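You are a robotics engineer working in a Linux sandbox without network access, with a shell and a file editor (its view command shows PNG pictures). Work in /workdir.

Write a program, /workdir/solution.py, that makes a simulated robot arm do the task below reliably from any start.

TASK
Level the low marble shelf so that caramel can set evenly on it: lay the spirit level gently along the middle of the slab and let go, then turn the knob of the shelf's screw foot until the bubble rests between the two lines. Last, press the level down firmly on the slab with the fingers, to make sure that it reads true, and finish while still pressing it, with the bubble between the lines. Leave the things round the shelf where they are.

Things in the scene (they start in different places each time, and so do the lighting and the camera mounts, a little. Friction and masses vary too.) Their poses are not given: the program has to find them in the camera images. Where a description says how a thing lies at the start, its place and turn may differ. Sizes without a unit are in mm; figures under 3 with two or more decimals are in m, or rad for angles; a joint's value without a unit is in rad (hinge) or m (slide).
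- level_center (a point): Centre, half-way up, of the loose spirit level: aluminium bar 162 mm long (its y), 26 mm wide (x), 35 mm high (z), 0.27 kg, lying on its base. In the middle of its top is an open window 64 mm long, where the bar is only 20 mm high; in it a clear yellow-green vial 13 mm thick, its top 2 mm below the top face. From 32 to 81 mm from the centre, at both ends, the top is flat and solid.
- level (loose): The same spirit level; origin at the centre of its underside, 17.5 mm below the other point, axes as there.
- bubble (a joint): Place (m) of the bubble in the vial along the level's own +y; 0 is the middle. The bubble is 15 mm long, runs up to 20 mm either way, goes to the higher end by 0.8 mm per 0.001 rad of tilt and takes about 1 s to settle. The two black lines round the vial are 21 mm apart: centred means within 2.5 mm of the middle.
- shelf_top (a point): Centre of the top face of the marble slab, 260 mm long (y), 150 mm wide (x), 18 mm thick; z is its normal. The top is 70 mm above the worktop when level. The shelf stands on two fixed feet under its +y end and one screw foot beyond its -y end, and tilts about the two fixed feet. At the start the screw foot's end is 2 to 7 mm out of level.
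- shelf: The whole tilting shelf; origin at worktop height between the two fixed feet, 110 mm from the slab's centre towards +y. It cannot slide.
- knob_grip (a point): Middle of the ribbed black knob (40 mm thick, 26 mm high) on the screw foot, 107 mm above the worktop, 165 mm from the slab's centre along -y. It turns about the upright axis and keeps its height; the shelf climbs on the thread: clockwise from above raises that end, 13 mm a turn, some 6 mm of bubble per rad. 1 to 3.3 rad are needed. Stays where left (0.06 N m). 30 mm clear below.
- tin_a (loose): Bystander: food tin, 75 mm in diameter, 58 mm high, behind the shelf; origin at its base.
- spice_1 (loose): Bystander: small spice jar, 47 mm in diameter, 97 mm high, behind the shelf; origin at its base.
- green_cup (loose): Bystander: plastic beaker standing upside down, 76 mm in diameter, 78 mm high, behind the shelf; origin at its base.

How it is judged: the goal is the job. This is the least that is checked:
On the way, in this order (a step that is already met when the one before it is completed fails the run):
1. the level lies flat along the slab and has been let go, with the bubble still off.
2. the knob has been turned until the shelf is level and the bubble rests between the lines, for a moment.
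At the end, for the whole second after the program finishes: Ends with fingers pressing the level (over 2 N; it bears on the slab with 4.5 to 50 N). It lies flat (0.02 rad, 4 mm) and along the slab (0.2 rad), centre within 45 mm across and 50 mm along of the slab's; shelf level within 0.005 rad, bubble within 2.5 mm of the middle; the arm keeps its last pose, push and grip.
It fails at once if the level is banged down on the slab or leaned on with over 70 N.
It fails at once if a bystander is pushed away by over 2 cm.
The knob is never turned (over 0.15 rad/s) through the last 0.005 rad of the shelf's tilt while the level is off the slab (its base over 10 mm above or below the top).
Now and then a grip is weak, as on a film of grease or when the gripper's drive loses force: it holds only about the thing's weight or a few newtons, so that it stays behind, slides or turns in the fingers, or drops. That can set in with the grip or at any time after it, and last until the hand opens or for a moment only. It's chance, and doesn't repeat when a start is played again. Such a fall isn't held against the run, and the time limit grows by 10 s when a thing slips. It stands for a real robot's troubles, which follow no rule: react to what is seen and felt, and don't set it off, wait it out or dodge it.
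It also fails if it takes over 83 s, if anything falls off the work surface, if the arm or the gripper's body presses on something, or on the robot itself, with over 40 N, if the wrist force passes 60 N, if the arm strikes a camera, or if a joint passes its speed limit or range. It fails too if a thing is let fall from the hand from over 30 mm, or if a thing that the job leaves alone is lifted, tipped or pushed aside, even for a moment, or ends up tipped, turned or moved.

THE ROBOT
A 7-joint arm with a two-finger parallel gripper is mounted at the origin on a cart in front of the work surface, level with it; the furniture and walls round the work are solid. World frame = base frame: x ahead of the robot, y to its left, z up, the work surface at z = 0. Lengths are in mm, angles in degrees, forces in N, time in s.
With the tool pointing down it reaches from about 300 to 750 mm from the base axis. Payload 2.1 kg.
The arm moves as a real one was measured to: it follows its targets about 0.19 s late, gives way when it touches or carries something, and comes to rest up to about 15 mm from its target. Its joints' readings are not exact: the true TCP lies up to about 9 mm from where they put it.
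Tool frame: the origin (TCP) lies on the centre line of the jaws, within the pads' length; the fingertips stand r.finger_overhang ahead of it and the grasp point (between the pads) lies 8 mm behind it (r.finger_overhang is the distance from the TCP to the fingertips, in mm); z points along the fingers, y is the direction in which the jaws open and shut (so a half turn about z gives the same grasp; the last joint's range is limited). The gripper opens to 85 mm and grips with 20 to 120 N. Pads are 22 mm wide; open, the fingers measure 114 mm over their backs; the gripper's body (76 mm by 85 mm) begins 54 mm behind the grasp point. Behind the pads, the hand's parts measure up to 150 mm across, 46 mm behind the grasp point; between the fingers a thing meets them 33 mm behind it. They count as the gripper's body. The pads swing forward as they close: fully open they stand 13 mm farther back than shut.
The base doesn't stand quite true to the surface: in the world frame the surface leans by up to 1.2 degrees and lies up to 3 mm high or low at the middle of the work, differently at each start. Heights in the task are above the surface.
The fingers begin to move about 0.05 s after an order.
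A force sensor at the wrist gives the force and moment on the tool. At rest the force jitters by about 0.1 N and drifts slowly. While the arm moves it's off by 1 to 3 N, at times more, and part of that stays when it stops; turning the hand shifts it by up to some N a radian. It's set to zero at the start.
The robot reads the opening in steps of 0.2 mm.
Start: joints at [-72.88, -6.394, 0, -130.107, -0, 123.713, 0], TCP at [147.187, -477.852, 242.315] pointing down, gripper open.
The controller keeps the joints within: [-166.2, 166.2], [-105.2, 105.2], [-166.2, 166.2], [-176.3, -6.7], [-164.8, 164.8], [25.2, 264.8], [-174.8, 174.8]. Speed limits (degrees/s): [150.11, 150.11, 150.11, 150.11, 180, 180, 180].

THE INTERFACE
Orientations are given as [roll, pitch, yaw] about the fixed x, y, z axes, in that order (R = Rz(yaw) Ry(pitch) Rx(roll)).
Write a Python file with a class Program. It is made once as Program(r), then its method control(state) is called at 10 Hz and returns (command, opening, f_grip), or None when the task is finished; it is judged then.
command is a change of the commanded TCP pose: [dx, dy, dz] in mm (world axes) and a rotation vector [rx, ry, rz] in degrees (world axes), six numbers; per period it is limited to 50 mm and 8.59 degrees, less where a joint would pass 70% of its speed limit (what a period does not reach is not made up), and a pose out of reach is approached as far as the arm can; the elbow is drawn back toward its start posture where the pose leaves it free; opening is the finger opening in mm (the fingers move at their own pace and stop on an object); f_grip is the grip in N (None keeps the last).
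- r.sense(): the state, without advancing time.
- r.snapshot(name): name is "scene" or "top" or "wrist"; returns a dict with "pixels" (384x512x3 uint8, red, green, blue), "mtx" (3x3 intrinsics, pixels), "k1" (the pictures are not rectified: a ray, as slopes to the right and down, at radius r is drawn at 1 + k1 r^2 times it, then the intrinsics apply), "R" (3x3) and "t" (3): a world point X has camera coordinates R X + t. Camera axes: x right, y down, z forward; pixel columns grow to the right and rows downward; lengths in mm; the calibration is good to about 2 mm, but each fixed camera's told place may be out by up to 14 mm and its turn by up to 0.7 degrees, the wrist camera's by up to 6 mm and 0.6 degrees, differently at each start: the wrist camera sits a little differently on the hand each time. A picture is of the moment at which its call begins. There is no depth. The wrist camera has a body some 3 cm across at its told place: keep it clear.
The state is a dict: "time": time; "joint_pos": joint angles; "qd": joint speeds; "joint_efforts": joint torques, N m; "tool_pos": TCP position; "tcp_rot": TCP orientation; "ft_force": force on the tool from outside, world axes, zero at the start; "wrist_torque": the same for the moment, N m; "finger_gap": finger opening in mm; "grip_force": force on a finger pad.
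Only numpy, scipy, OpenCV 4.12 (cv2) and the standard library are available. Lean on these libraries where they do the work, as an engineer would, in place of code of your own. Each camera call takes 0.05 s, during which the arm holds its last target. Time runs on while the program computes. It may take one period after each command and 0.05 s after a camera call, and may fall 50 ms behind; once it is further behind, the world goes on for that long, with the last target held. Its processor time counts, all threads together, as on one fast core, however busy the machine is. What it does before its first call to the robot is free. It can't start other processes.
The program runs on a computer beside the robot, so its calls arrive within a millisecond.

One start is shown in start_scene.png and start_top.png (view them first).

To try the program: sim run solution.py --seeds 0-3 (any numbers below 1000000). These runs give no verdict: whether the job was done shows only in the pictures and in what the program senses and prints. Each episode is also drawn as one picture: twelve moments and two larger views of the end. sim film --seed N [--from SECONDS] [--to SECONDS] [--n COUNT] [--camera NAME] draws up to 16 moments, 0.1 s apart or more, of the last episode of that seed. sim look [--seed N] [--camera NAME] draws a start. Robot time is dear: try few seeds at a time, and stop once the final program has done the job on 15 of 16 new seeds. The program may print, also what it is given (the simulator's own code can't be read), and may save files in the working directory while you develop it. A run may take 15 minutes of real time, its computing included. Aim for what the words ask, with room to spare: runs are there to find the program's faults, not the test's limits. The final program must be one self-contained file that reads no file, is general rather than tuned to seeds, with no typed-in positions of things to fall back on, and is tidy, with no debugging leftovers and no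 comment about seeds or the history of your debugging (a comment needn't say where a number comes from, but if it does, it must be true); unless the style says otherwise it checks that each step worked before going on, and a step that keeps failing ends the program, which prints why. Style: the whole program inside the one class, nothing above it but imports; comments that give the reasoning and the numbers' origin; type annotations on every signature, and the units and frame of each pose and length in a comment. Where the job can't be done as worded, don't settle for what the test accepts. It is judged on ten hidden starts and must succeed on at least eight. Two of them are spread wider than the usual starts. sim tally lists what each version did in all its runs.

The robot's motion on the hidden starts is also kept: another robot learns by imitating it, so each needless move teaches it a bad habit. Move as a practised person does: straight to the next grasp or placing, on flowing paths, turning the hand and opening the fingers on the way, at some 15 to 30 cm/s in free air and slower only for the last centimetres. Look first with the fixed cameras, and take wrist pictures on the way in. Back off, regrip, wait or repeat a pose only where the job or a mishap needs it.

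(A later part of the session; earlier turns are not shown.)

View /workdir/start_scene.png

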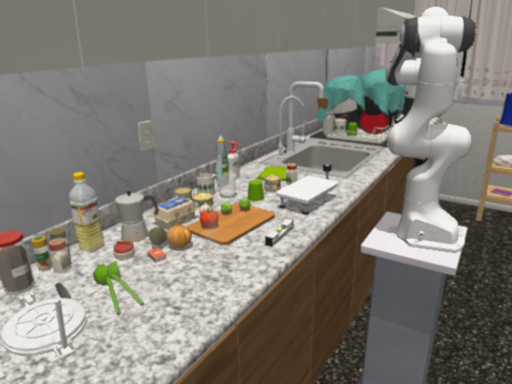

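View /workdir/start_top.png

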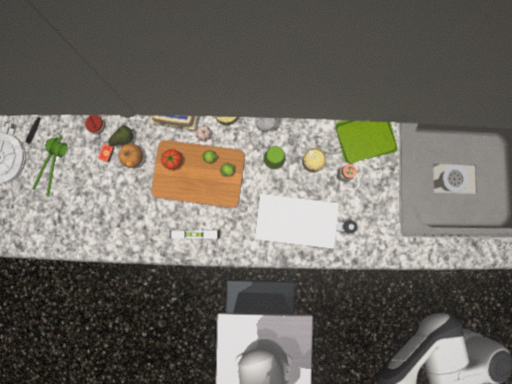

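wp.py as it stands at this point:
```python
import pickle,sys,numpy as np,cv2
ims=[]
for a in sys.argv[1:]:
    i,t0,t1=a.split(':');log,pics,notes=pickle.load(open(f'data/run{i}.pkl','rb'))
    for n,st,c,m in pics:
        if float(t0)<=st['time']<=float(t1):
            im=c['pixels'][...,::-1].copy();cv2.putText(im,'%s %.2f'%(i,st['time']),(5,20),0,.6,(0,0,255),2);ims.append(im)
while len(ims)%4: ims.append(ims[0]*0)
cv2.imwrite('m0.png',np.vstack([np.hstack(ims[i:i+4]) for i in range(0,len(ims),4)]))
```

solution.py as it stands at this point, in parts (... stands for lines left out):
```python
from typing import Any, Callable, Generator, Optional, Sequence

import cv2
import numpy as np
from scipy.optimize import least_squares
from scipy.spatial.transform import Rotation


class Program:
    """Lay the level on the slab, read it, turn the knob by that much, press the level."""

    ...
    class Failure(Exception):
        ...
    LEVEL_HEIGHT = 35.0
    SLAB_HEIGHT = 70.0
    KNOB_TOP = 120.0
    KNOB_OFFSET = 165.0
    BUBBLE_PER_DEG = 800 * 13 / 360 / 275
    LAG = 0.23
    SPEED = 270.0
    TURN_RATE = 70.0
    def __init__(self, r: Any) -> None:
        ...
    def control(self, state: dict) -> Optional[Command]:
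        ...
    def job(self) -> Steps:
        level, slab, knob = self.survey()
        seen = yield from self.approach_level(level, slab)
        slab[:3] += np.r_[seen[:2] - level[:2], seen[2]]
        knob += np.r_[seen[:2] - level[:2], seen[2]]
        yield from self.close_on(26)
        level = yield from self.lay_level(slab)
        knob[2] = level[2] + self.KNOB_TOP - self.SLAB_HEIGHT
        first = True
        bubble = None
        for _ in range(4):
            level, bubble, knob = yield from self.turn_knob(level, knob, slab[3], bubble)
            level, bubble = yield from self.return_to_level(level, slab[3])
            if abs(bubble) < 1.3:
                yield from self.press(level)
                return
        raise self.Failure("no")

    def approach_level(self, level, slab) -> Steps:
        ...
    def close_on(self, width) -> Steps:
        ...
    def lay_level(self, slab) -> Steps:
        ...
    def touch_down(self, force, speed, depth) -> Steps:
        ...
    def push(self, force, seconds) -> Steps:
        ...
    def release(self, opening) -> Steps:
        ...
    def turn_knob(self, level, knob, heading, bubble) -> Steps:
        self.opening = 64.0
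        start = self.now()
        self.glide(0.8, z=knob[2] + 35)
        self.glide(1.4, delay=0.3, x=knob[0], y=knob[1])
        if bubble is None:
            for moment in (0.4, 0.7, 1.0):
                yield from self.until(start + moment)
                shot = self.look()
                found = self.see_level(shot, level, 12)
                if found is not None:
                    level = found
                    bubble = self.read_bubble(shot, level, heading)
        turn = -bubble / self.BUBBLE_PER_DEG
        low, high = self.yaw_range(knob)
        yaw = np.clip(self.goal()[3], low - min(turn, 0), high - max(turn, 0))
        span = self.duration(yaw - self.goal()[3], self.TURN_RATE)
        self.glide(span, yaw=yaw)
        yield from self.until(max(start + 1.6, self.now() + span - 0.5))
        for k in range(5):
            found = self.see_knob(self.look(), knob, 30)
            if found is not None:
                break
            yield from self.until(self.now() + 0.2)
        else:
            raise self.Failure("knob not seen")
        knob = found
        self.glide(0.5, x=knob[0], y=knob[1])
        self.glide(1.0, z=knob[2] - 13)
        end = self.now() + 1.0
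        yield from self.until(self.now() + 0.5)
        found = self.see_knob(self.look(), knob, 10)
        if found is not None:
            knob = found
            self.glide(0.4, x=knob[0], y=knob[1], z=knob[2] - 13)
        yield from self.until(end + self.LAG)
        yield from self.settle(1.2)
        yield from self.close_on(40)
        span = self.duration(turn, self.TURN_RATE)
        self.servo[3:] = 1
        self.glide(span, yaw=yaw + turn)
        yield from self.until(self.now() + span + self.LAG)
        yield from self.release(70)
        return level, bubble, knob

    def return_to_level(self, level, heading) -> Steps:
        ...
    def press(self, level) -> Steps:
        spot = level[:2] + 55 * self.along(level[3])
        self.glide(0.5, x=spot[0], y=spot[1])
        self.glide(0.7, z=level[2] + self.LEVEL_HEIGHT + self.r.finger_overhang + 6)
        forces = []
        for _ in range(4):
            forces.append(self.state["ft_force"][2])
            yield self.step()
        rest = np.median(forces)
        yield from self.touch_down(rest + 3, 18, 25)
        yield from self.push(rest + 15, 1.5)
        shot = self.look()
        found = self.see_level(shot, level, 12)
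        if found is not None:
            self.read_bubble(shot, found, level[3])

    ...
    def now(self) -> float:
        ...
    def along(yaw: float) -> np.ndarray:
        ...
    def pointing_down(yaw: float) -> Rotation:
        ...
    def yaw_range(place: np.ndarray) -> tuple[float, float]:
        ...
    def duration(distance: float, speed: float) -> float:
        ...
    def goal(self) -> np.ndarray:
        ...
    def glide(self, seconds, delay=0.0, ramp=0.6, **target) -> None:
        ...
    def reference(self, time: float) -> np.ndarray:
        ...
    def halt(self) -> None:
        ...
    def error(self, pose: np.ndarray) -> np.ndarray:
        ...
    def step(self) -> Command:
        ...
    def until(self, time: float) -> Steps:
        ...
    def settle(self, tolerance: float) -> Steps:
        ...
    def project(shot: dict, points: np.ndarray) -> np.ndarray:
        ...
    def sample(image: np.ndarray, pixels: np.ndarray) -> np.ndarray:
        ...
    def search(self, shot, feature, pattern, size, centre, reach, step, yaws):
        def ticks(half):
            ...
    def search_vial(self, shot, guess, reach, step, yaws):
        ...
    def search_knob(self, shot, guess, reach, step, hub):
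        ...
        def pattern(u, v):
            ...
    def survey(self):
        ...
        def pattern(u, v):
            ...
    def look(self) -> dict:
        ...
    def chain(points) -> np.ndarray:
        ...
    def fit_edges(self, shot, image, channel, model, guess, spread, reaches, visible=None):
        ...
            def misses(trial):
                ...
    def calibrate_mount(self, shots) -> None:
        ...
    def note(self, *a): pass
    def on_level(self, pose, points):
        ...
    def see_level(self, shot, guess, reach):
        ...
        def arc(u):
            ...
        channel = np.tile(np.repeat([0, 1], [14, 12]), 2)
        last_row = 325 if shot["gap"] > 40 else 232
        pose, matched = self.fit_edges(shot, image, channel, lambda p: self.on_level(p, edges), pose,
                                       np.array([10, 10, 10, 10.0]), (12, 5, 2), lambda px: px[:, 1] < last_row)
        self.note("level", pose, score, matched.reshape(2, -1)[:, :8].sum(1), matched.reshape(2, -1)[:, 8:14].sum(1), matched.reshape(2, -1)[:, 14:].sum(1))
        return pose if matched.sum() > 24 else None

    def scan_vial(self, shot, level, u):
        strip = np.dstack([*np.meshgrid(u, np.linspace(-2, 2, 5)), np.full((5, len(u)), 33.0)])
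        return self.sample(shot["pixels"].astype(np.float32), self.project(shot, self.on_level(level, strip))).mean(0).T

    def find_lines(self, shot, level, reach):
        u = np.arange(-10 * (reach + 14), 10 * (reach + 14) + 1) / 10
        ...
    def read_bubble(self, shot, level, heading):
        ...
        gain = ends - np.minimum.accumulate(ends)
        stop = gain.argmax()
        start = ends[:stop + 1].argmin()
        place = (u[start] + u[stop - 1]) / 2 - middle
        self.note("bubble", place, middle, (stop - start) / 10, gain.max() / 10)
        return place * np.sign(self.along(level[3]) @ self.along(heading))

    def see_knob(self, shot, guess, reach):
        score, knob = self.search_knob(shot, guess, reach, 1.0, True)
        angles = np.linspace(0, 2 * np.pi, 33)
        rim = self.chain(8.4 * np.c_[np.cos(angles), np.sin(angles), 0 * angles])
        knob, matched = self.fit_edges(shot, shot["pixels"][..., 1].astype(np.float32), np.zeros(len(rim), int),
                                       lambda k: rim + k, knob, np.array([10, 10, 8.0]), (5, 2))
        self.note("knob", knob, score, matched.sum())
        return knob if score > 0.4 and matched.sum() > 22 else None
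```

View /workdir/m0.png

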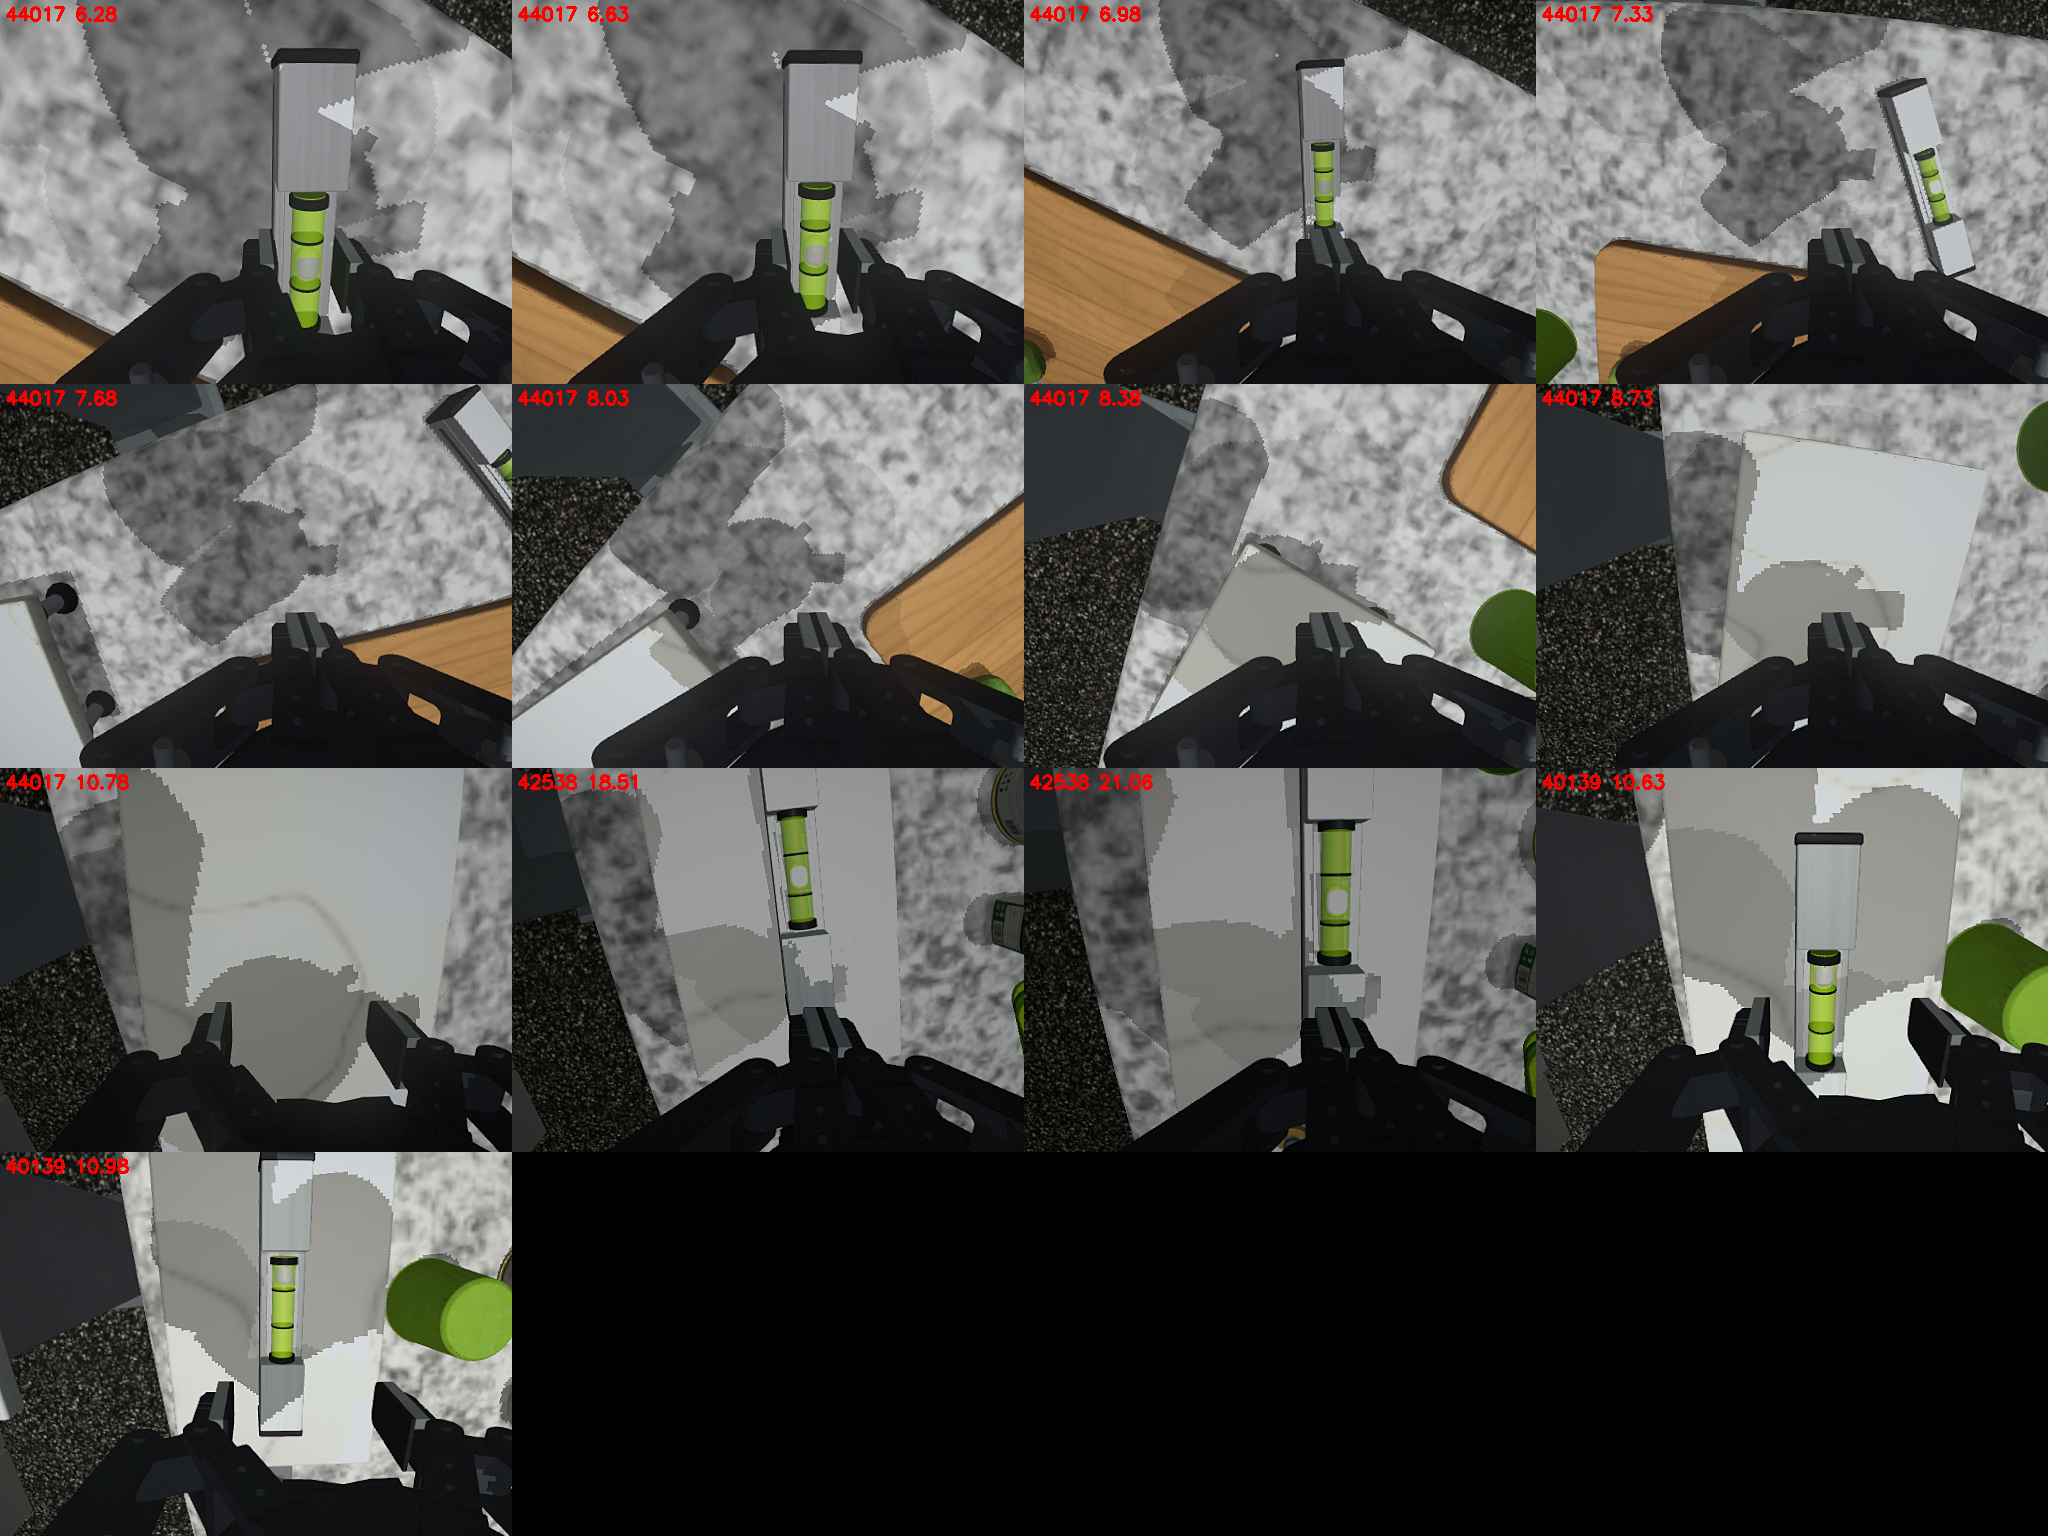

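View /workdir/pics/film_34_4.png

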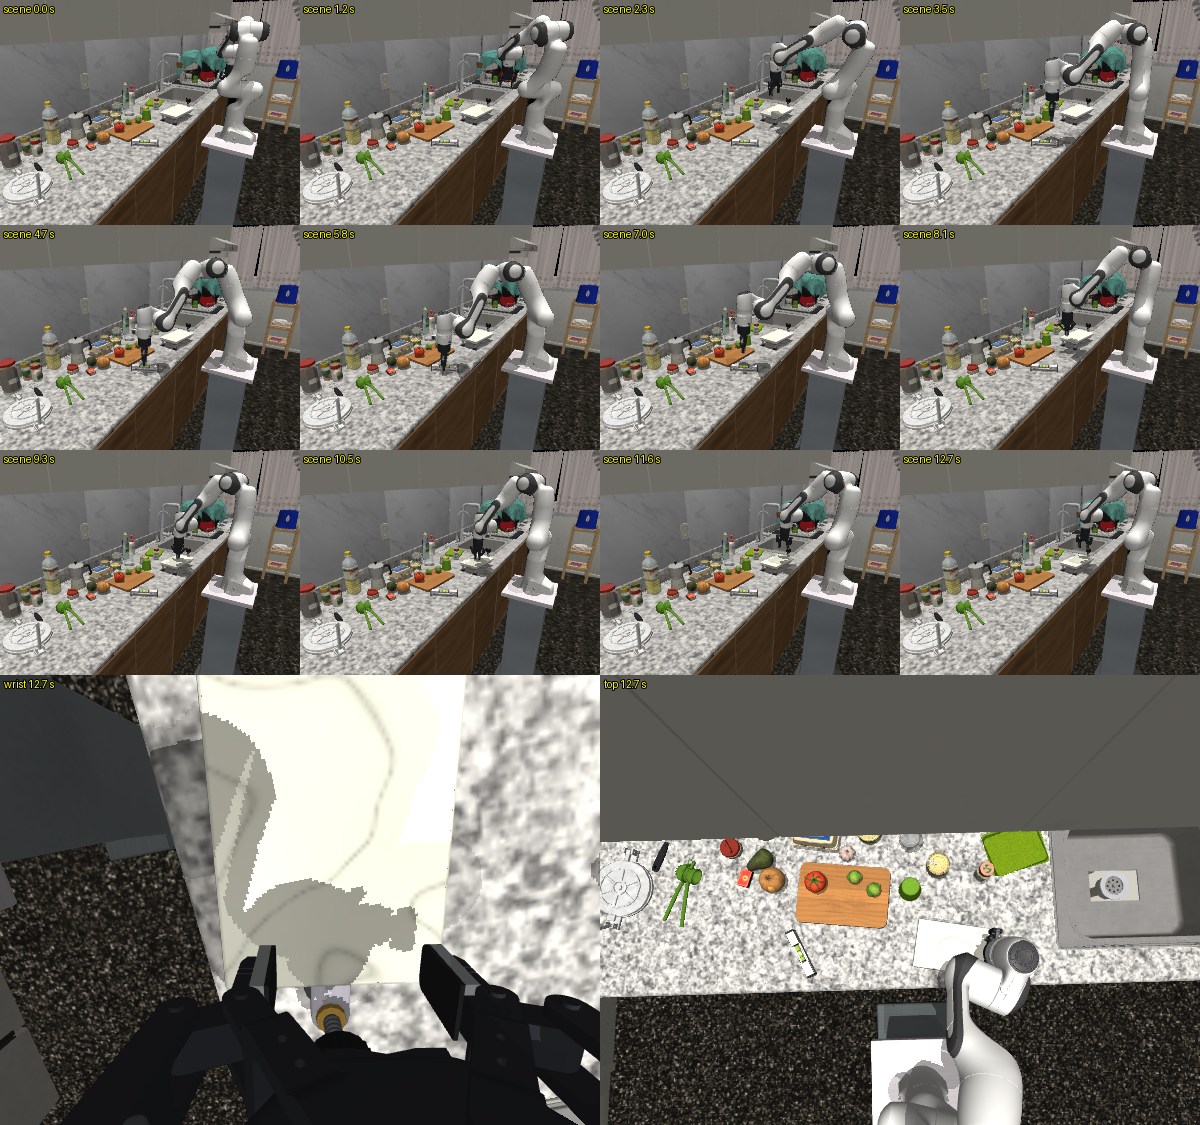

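```bash
cd /workdir; cat > strips.py <<'E'
import pickle,sys,numpy as np,cv2,re
from solution import Program
from scipy.spatial.transform import Rotation as Ro
P=Program.__new__(Program)
def shots(i):
    log,pics,notes=pickle.load(open(f'data/run{i}.pkl','rb'))
    out={}
    for n,st,c,m in pics:
        if n=='wrist':
            h=Ro.from_euler('xyz',st['tcp_rot'],degrees=True)
            out['%.2f'%st['time']]=dict(c,t=c['t']-c['R']@h.apply(m),gap=st['finger_gap'],st=st)
    return out,notes,log
def levels(i):
    S,notes,_=shots(i)
    for n in notes:
        w=n.split()
        if w[1]=='level' and w[0] in S: yield w[0],S[w[0]],np.array(re.search(r'\[(.*?)\]',n).group(1).split(),float)
if __name__=='__main__':
  rows=[];big=[]
  for i in (44310,40837,39959,40139,42538):
    r=[];L=list(levels(i))
    for t,s,p in L[2:6]:
        u,v=np.meshgrid(np.arange(-35,35,.14),np.arange(-10,10,.14))
        im=P.sample(s['pixels'],P.project(s,P.on_level(p,np.dstack([u,v,0*u+33]))))[...,::-1].copy()
        for k in range(-30,31,5): cv2.line(im,(int((k+35)/.14),0),(int((k+35)/.14),20 if k%10==0 else 10),(0,0,255))
        cv2.putText(im,f'{i} {t}',(5,135),0,.5,(255,0,0),1);r.append(im)
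    rows.append(np.hstack(r))
    b=[]
    for t,s,p in L[-2:]:
        u,v=np.meshgrid(np.arange(-60,60,.3),np.arange(-100,100,.3),indexing='ij')
        b.append(P.sample(s['pixels'],P.project(s,P.on_level(p,np.dstack([u,v,0*u]))))[...,::-1])
    big.append(np.vstack(b))
  cv2.imwrite('m0.png',np.vstack(rows));cv2.imwrite('m1.png',np.hstack(big[:3]))
E
python3 strips.py
```

View /workdir/m0.png

View /workdir/m1.png

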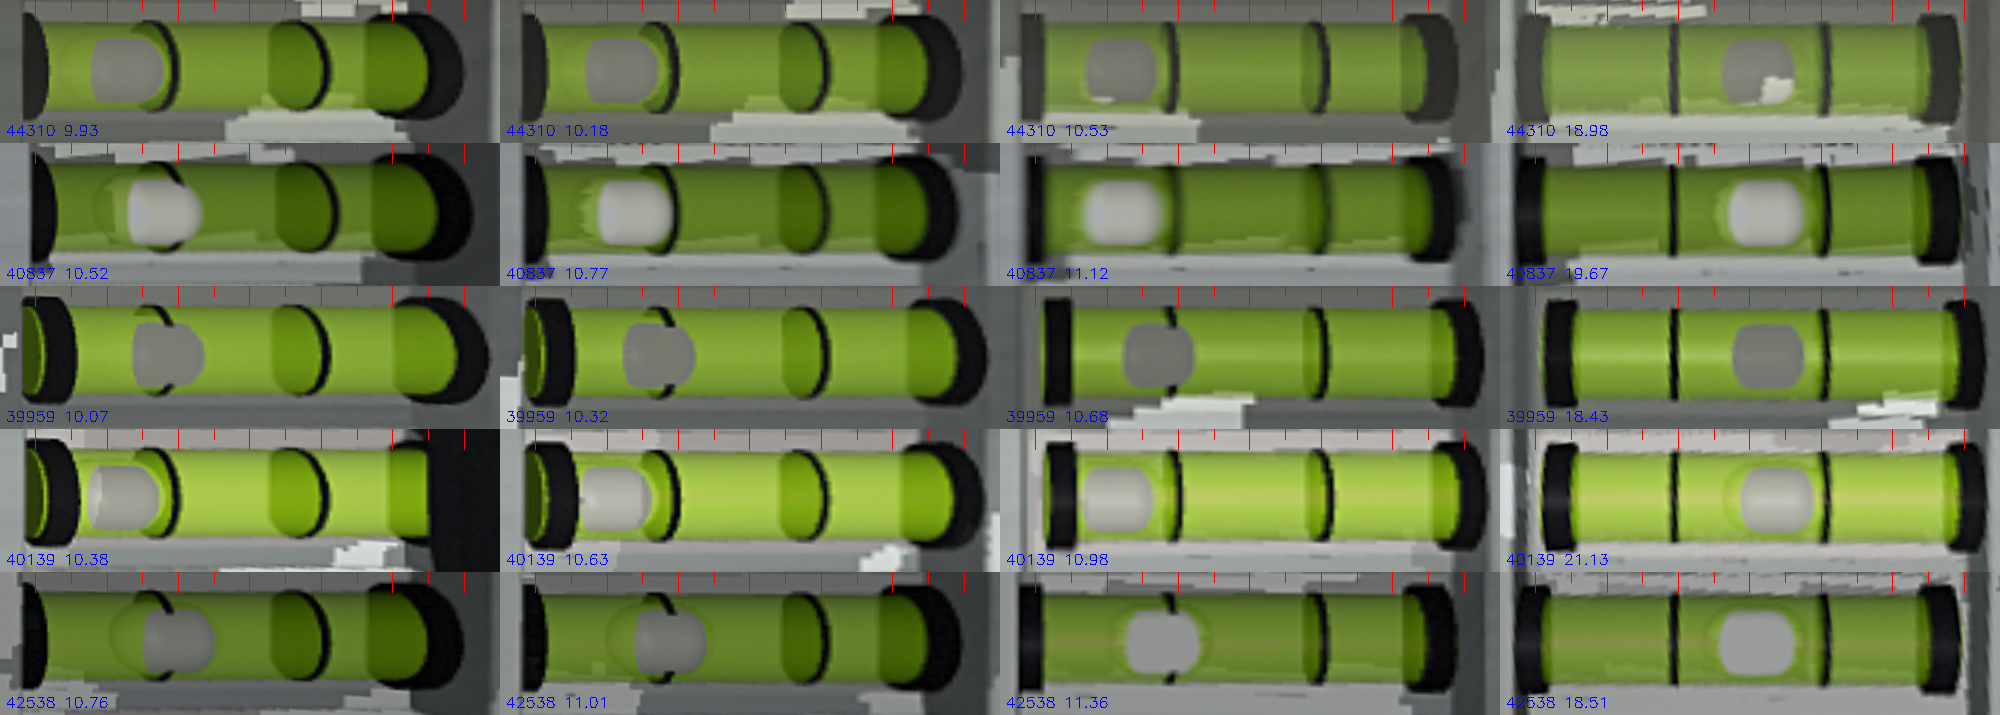

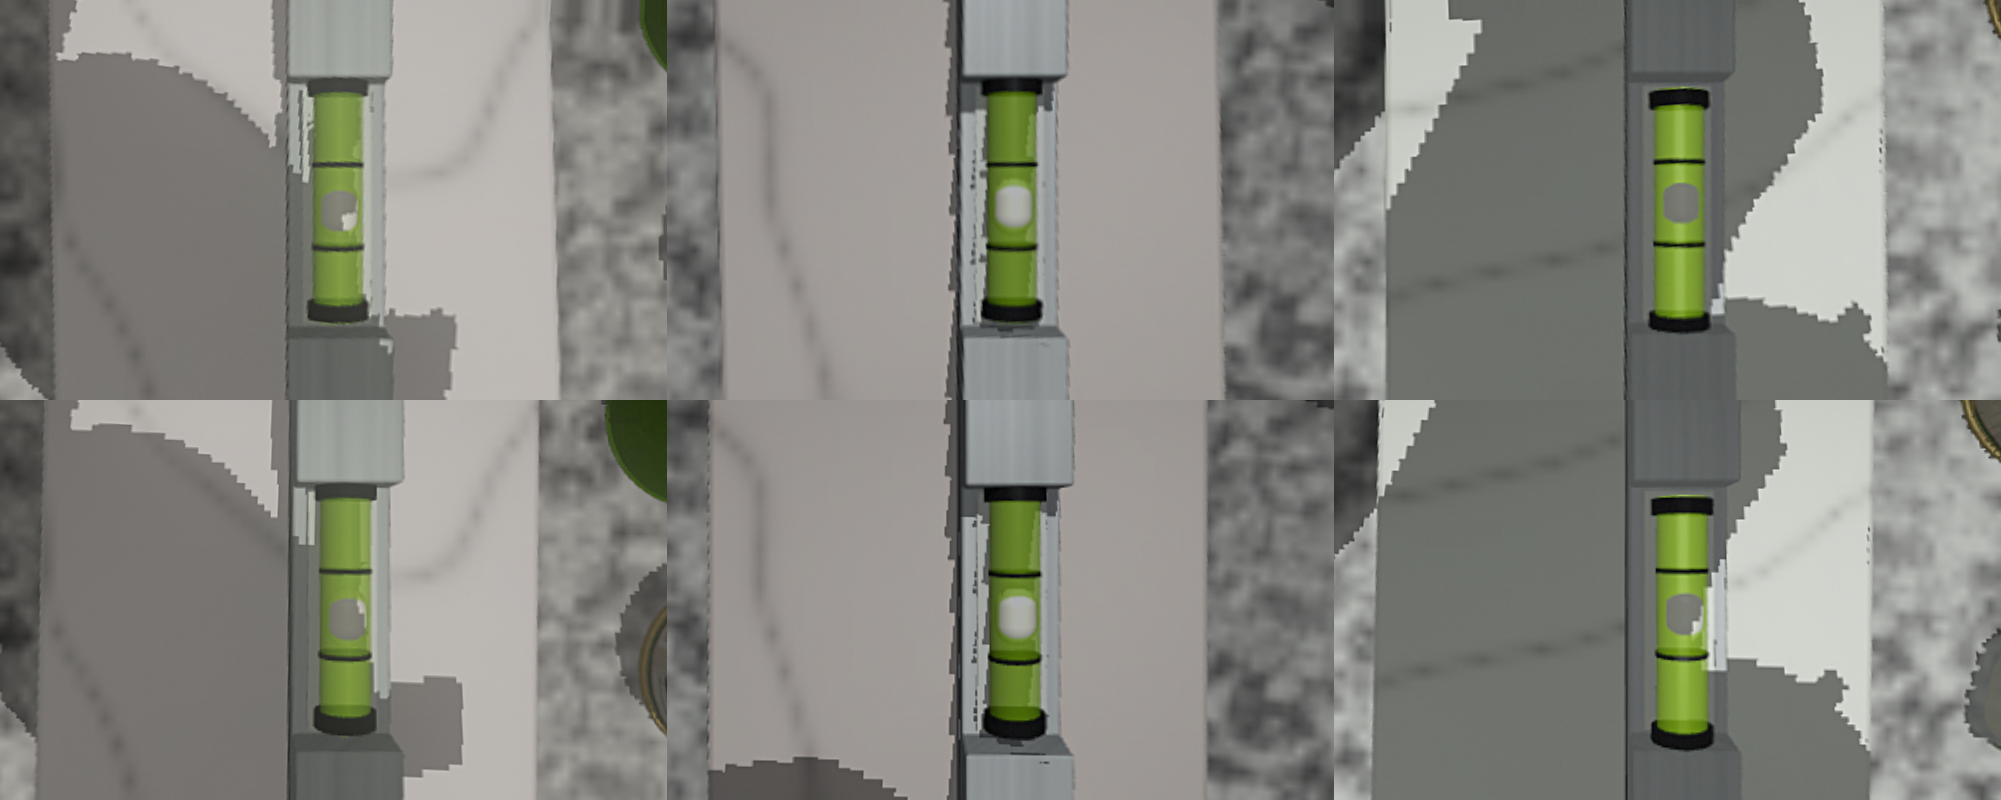

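```bash
cd /workdir; python3 - <<'E'
import pickle,numpy as np
np.set_printoptions(precision=1,suppress=True,linewidth=200)
for i in (44310,40837,39959,40139,42538):
    log,_,_=pickle.load(open(f'data/run{i}.pkl','rb'))
    y=np.unwrap([l[0]['tcp_rot'][2] for l in log],period=360);g=np.array([l[0]['grip_force']>10 and 36<l[0]['finger_gap']<42 for l in log])
    e=np.flatnonzero(np.diff(g*1));print(i,[(round(y[b+1]-y[a+1],1),round((y[b+1]-y[a+1])*.105,2)) for a,b in zip(e[::2],e[1::2])],log[-1][2], 'q7',np.ptp([l[0]['joint_pos'] for l in log],axis=0),max(abs(l[0]['joint_pos'][6]) for l in log))
s=open('solution.py').read()
s=s.replace("""        self.glide(1.4, delay=0.3, x=knob[0], y=knob[1])
""","""        for k in range(16):
            yield self.step()
            shot = self.look()
            found = self.see_level(shot, level, 12)
            if found is not None: self.read_bubble(shot, found, heading)
        start = self.now()
        self.glide(1.4, delay=0.3, x=knob[0], y=knob[1])
""").replace("""        self.glide(span, yaw=yaw + turn)
        yield from self.until(self.now() + span + self.LAG)
""","""        self.glide(span, yaw=yaw + turn)
        end = self.now() + span + self.LAG
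        while self.now() < end:
            self.look(); self.r.snapshot('top'); yield from self.until(self.now() + 0.3)
""").replace("        for _ in range(4):\n            level, b","        for _ in range(1):\n            level, b")
open('diag.py','w').write(s+open('dev_tail.py').read())
E
sim run diag.py --seeds 3 | grep -v " level"
```

```text
44310 [(np.float64(-172.6), np.float64(-18.13))] [-0.1  1.7  0.8 -0.   1.   0.5] q7 [ 86.   50.7  66.8  25.7  41.2  33.6 170.6] 162.45329647019247
40837 [(np.float64(-172.3), np.float64(-18.09)), (np.float64(20.5), np.float64(2.15))] [-1.  -2.5 -0.8 -0.3  1.2 -0.4] q7 [ 90.2  46.9  59.6  34.2  31.5  33.7 168. ] 160.75541904543053
39959 [(np.float64(-128.6), np.float64(-13.5)), (np.float64(23.1), np.float64(2.43))] [ 3.2 -0.3  1.   0.3  0.2 -0.9] q7 [ 87.4  54.3  59.2  43.6  36.9  35.7 160.6] 160.57734737241833
40139 [(np.float64(-203.8), np.float64(-21.4)), (np.float64(34.2), np.float64(3.59))] [-0.2 -0.6  0.3 -0.2  0.8 -0.4] q7 [ 92.2  56.1  70.7  22.7  43.6  32.4 204.8] 165.04583777480224
42538 [(np.float64(-118.8), np.float64(-12.47))] [-2.   0.6  0.5  0.   1.3  0.4] q7 [ 95.6  45.3  43.1  25.8  23.1  32.5 185.2] 162.23294844753613
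seed 3: ran (24.82 s, 0.12 s of it while the program computed)
  peaks (forces smoothed over 0.04 s; joint_speed as a share of its limit): {'wrist_N': 15.7, 'joint_speed': 0.4}
  printed:
    2.33 mount [0.01 0.82 1.69] 0.98
    9.78 bubble -9.00 0.40 9.70 7.17
    9.93 bubble -12.00 1.70 9.70 7.22
    10.07 bubble -12.55 1.00 9.80 7.20
    10.22 bubble -13.40 0.90 9.90 7.32
    10.38 bubble -13.60 0.60 9.70 7.18
    10.53 bubble -13.60 0.60 9.70 7.18
    10.68 bubble -13.60 0.70 9.70 7.17
    10.82 bubble -13.30 0.80 9.70 7.16
    10.97 bubble -13.10 0.90 9.70 7.14
    11.12 bubble -12.70 1.00 9.70 7.11
    11.28 bubble -10.75 -0.60 9.60 7.09
    11.43 bubble -10.90 -0.20 9.70 7.20
    11.57 bubble -10.65 -0.20 9.60 7.09
    11.72 bubble -10.25 -0.50 9.60 7.11
    11.88 bubble -10.65 -0.10 9.60 7.11
    12.03 bubble -10.60 -0.20 9.70 7.11
    12.38 bubble -9.75 -1.20 9.60 7.11
    12.72 bubble -10.85 -0.30 9.80 7.17
    12.97 bubble -10.05 -1.20 9.80 7.16
    13.62 knob [ 502.87 -371.6   115.66] 1.18 32
    14.07 knob [ 502.55 -371.93  115.1 ] 1.17 32
    20.82 bubble -1.05 0.00 9.80 9.58
    23.48 bubble -1.35 -0.10 10.00 9.76
    id 39959 F [-1.47  2.13 14.52] tcp [ 512.11 -256.94  109.16]
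seed 3 drawn, picture: /workdir/pics/film_35_3.png
1 run
```

```bash
cd /workdir; python3 - <<'E'
s=open('solution.py').read()
a=s.index("    def scan_vial");b=s.index("    def see_knob")
s=s[:a]+'''    def scan_vial(self, shot, level, u, v):
        u, v = np.meshgrid(u, v)
        points = self.on_level(level, np.dstack([u, v, 26.5 + np.sqrt(6.7 ** 2 - v ** 2)]))
        return self.sample(shot["pixels"].astype(np.float32), self.project(shot, points))

    def find_lines(self, shot, level, reach):
        u = np.arange(-10 * (reach + 14), 10 * (reach + 14) + 1) / 10
        light = np.log(self.scan_vial(shot, level, u, [-5.3, -2, 2, 5.3])[..., 1] + 10)
        light = gaussian_filter1d(light, 4)
        dip = (np.minimum(light[:, :-40], light[:, 40:]) - light[:, 20:-20]).max(0)
        dip = gaussian_filter1d(np.maximum(dip, 0), 5)
        return u[125 + np.argmax(dip[:-210] * dip[210:])]

    def read_bubble(self, shot, level, heading):
        u = np.arange(-270, 271) / 10
        _, green, blue = self.scan_vial(shot, level, u, np.linspace(-2, 2, 5)).mean(0).T
        pale = np.clip(np.minimum(blue / (green + 1) - 0.68, green / np.median(green) - 0.55) / 0.12, -1, 1)
        ends = np.r_[0, np.cumsum(pale)]
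        gain = ends - np.minimum.accumulate(ends)
        stop = gain.argmax()
        start = ends[:stop + 1].argmin()
        place = (u[start] + u[stop - 1]) / 2
        self.note("bubble", place, self.find_lines(shot, level, 2), (stop - start) / 10, gain.max() / 10)
        return place * np.sign(self.along(level[3]) @ self.along(heading))

'''+s[b:]
s=s.replace("from scipy.optimize","from scipy.ndimage import gaussian_filter1d\nfrom scipy.optimize")
open('solution.py','w').write(s)
s=s.replace("""        self.glide(1.4, delay=0.3, x=knob[0], y=knob[1])
""","""        for k in range(22):
            yield self.step()
            shot = self.look()
            found = self.see_level(shot, level, 12)
            if found is not None: self.read_bubble(shot, found, heading)
        raise self.Failure('diag')
""")
open('diag.py','w').write(s+open('dev_tail.py').read())
E
sim run diag.py --seeds 7,8,9,10 > d.log; grep -E "seed|id|Stop" d.log; python3 - <<'E'
import numpy as np,re
from scipy.optimize import least_squares
np.set_printoptions(precision=2,suppress=True,linewidth=220)
for blk in open('/workdir/d.log').read().split(': ran')[1:]:
    r=np.array([[l.split()[0]]+l.split()[2:] for l in blk.splitlines() if ' bubble ' in l],float)
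    if len(r)<5: print(blk[:900]);continue
    t=r[:,0]-r[0,0];print(r.T[1:4])
    def f(p):
        A=np.c_[t*0+1,np.exp(-p[0]*t)*np.cos(p[1]*t),np.exp(-p[0]*t)*np.sin(p[1]*t)];c=np.linalg.lstsq(A,r[:,1],rcond=None)[0];return A@c-r[:,1],c
    o=least_squares(lambda p:f(p)[0],[1.5,2.5]);print('sigma,omega',o.x,'coef',f(o.x)[1],'rms',o.fun.std())
E
```

```text
seed 7: ran (15.0 s, 0.15 s of it while the program computed)
    Stopped: diag
    id 40641 F [ 0.04 -0.15  0.  ] tcp [ 447.63 -179.95  148.32]
seed 8: ran (14.31 s, 0.26 s of it while the program computed)
    Stopped: diag
    id 40940 F [0.09 0.13 0.08] tcp [444.7  -97.12 149.57]
seed 9: ran (14.5 s, 0.2 s of it while the program computed)
    Stopped: diag
    id 42257 F [-0.22 -0.39 -0.03] tcp [497.3  -77.07 151.38]
seed 10: ran (14.18 s, 0.28 s of it while the program computed)
    Stopped: diag
    id 43341 F [0.17 0.02 0.16] tcp [ 438.16 -197.83  153.42]
seed 7 drawn, picture: /workdir/pics/film_39_7.png
seed 8 drawn, picture: /workdir/pics/film_39_8.png
seed 9 drawn, picture: /workdir/pics/film_39_9.png
seed 10 drawn, picture: /workdir/pics/film_39_10.png
[[  2.85  -1.85  -5.75  -9.6  -11.95 -13.35 -13.5  -13.2  -12.35 -11.4  -10.35  -9.35  -8.55  -7.95  -7.85  -7.75  -7.75  -8.    -8.3   -8.65  -8.6   -8.95]
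 [ -0.1   -0.1    0.    -0.1   -0.1   -0.2    0.     0.    -0.1   -0.1   -0.1   -0.1   -0.1    0.    -0.1    0.     0.     0.    -0.2   -0.2    0.    -0.1 ]
 [  9.6    9.6    9.     9.7    9.6    9.6    9.5    9.7    9.6    9.5    9.6    9.6    9.6    9.6    9.6    9.6    9.6    9.5    9.5    9.6    9.5    9.6 ]]
sigma,omega [1.09 2.38] coef [-8.83 11.71 -7.6 ] rms 0.099733446495828
[[-10.05 -12.55 -15.15 -17.1  -18.4  -19.4  -19.8  -19.6  -19.25 -18.75 -18.25 -17.6  -17.2  -17.   -16.75 -16.7  -16.75 -16.85 -17.   -17.05 -17.1  -17.3 ]
 [ -0.2   -0.1   -0.2   -0.1   -0.1   -0.1   -0.1    0.    -0.1   -0.1   -0.1    0.    -0.1    0.     0.    -0.1   -0.1    0.    -0.1    0.    -0.1    0.  ]
 [  9.6    9.6    9.8    9.9   10.1   10.1   10.1   10.1   10.    10.    10.    10.1    9.9    9.9    9.8    9.9   10.    10.     9.9   10.     9.9    9.9 ]]
sigma,omega [1.15 2.36] coef [-17.25   7.22  -3.66] rms 0.05343270178411344
[[-13.65 -15.55 -17.   -18.35 -19.35 -19.6  -19.65 -19.65 -19.5  -19.   -18.55 -18.2  -17.85 -17.7  -17.6  -17.6  -17.6  -17.7  -17.75 -17.9  -17.95 -18.05]
 [ -0.2   -0.3   -0.2   -0.2   -0.1   -0.1   -0.2   -0.1   -0.1   -0.1   -0.1   -0.1   -0.1   -0.1   -0.1   -0.1   -0.1   -0.1   -0.1    0.     0.    -0.1 ]
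 [  9.8    9.6    9.9   10.    10.2    9.9    9.8   10.    10.3    9.9    9.8    9.9   10.     9.9    9.9   10.1   10.1    9.9   10.     9.9   10.    10.  ]]
sigma,omega [1.1  2.33] coef [-17.99   4.31  -3.12] rms 0.06486752854232927
[[-13.9  -13.65 -13.55 -13.45 -13.65 -13.65 -13.8  -13.9  -14.1  -14.15 -14.15 -14.15 -14.15 -14.15 -14.25 -14.15 -14.1  -14.05 -14.15 -14.15 -14.05 -14.05]
 [ -0.2   -0.2   -0.1   -0.1   -0.2   -0.1   -0.1    0.    -0.2   -0.2   -0.1   -0.1   -0.1   -0.1   -0.2   -0.1   -0.1   -0.1   -0.1   -0.2   -0.1   -0.1 ]
 [  9.7    9.8    9.8    9.8    9.8    9.8    9.9    9.9    9.9    9.8    9.8    9.8    9.8    9.8    9.8    9.8    9.7    9.8    9.8    9.8    9.8    9.8 ]]
sigma,omega [1.32 2.26] coef [-14.1    0.19   1.12] rms 0.0439787214458138
```

```bash
cd /workdir; python3 - <<'E'
import numpy as np,re,pickle
np.set_printoptions(precision=2,suppress=True,linewidth=220)
for blk in open('/workdir/d.log').read().split(': ran')[1:]:
    r=np.array([[l.split()[0]]+l.split()[2:] for l in blk.splitlines() if ' bubble ' in l],float)
    t=r[:,0]-r[0,0];A=np.c_[t*0+1,np.exp(-1.12*t)*np.cos(2.36*t),np.exp(-1.12*t)*np.sin(2.36*t)]
    for a in (0,1,2): print(a,np.array([np.linalg.lstsq(A[a:n],r[a:n,1],rcond=None)[0][0] for n in (6,7,8,9,10,12,22)]))
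log,_,_=pickle.load(open('data/run42538.pkl','rb'))
for l in log[-20:]: print(l[0]['tool_pos'],l[1],l[2],np.array(l[4][0]) if l[4] else 0,l[0]['ft_force'])
E
grep -n servo solution.py
```

```text
0 [-9.42 -9.05 -8.94 -8.88 -8.88 -8.87 -8.82]
1 [-9.57 -8.93 -8.83 -8.78 -8.81 -8.84 -8.81]
2 [-8.13 -7.98 -8.31 -8.47 -8.64 -8.76 -8.8 ]
0 [-17.11 -17.23 -17.18 -17.18 -17.19 -17.21 -17.25]
1 [-16.96 -17.22 -17.15 -17.16 -17.18 -17.21 -17.25]
2 [-17.66 -17.65 -17.33 -17.26 -17.25 -17.25 -17.26]
0 [-17.96 -17.85 -17.94 -18.05 -18.06 -18.04 -18.  ]
1 [-18.03 -17.83 -17.97 -18.11 -18.1  -18.06 -18.01]
2 [-17.18 -17.38 -17.82 -18.09 -18.08 -18.04 -18.  ]
0 [-14.07 -14.07 -14.05 -14.09 -14.09 -14.07 -14.08]
1 [-14.06 -14.06 -14.04 -14.1  -14.1  -14.07 -14.08]
2 [-14.05 -14.05 -14.02 -14.11 -14.11 -14.06 -14.08]
[ 472.94 -185.96  133.93] [ 478.14 -185.77  128.62  -93.42] [ 1.9  -0.87  1.55 -0.79 -0.75  0.68] [ 1.66 -0.09 -3.87  0.02  0.04  0.03] [-1.01 -0.24 -0.02]
[ 473.09 -185.7   126.84] [ 478.13 -185.72  121.57  -93.42] [ 3.05 -0.97  0.3  -0.8  -0.78  0.71] [ 1.15 -0.1  -3.06 -0.02 -0.03  0.03] [-0.64 -0.06 -0.52]
[ 473.61 -185.5   120.84] [ 478.13 -185.72  117.96  -93.42] [ 3.8  -1.11  0.81 -0.82 -0.81  0.72] [ 0.75 -0.14 -1.29 -0.02 -0.03  0.01] [ 0.13 -0.25  0.04]
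[ 475.31 -185.78  118.63] [ 478.13 -185.72  116.16  -93.42] [ 3.58 -0.97  0.48 -0.77 -0.69  0.71] [-0.22  0.14 -2.13  0.05  0.12 -0.01] [ 0.88 -0.65  1.31]
[ 476.13 -185.75  118.17] [ 478.13 -185.72  109.93  -93.42] [ 3.64 -0.98  0.48 -0.72 -0.58  0.69] [ 0.06 -0.01 -0.3   0.05  0.11 -0.02] [ 0.19 -0.14  3.81]
[ 476.51 -185.77  118.13] [ 478.13 -185.72  106.93  -93.42] [ 3.81 -0.95  0.48 -0.67 -0.48  0.68] [ 0.17  0.02 -3.    0.05  0.1  -0.01] [-1.    0.05  5.54]
[ 476.5  -185.77  118.12] [ 478.13 -185.72  103.93  -93.42] [ 4.17 -0.94  0.48 -0.64 -0.41  0.68] [ 0.36  0.01 -3.    0.03  0.07 -0.  ] [-0.94 -0.11  5.56]
[ 476.49 -185.76  118.07] [ 478.13 -185.72  100.98  -93.42] [ 4.54 -0.94  0.48 -0.6  -0.34  0.68] [ 0.37  0.   -2.95  0.03  0.07 -0.  ] [-1.1   0.05  6.98]
[ 476.78 -185.79  118.  ] [ 478.13 -185.72   98.68  -93.42] [ 4.69 -0.91  0.48 -0.56 -0.24  0.67] [ 0.15  0.03 -2.3   0.04  0.1  -0.01] [-1.35  0.24  8.84]
[ 477.61 -185.9   117.95] [ 478.13 -185.72   96.92  -93.42] [ 4.39 -0.82  0.48 -0.5  -0.1   0.65] [-0.3   0.09 -1.76  0.06  0.14 -0.02] [-1.38  0.68 10.36]
[ 478.84 -186.06  117.9 ] [ 478.13 -185.72   95.61  -93.42] [ 3.62 -0.66  0.48 -0.43  0.08  0.62] [-0.77  0.15 -1.31  0.07  0.18 -0.03] [-1.06  0.42 11.66]
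[ 479.94 -186.21  117.85] [ 478.13 -185.72   94.58  -93.42] [ 2.68 -0.48  0.48 -0.36  0.25  0.59] [-0.95  0.19 -1.03  0.07  0.17 -0.03] [-1.58  0.4  12.45]
[ 480.62 -186.33  117.82] [ 478.13 -185.72   93.78  -93.42] [ 1.78 -0.29  0.48 -0.3   0.4   0.56] [-0.89  0.19 -0.8   0.06  0.15 -0.03] [-1.61  0.37 13.11]
[ 480.88 -186.37  117.79] [ 478.13 -185.72   93.26  -93.42] [ 1.05 -0.12  0.48 -0.24  0.54  0.54] [-0.73  0.16 -0.52  0.06  0.15 -0.03] [-1.45  0.57 13.92]
[ 480.89 -186.38  117.78] [ 478.13 -185.72   92.89  -93.42] [ 0.44  0.02  0.48 -0.19  0.69  0.51] [-0.61  0.15 -0.37  0.06  0.14 -0.02] [-1.69  0.49 14.35]
[ 480.89 -186.37  117.77] [ 478.13 -185.72   92.62  -93.42] [-0.16  0.16  0.48 -0.13  0.83  0.49] [-0.61  0.14 -0.27  0.06  0.14 -0.02] [-1.7   0.58 14.62]
[ 480.88 -186.37  117.76] [ 478.13 -185.72   92.47  -93.42] [-0.76  0.31  0.48 -0.07  0.97  0.47] [-0.6   0.14 -0.15  0.06  0.14 -0.02] [-1.84  0.59 14.98]
[ 480.87 -186.37  117.75] [ 478.13 -185.72   92.4   -93.42] [-1.36  0.45  0.48 -0.01  1.11  0.44] [-0.6   0.14 -0.08  0.06  0.14 -0.02] [-1.78  0.52 15.18]
[ 480.88 -186.37  117.76] [ 478.13 -185.72   92.42  -93.42] [-1.97  0.59  0.48  0.04  1.25  0.42] [-0.61  0.14  0.02  0.06  0.14 -0.02] [-1.85  0.55 15.45]
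[ 480.88 -186.37  117.75] [ 478.13 -185.72   92.42  -93.42] [-1.97  0.59  0.48  0.04  1.25  0.42] 0 [-1.94  0.61 15.45]
37:        self.servo = np.ones(6)
111:        self.servo[:] = 0
124:        self.servo[:] = 1
152:        self.servo[2] = 0
167:        self.servo[:] = 1
208:        self.servo[3:] = 1
303:        self.trim += self.servo * (0.22 * error + 0.5 * (error - self.last_error))
```

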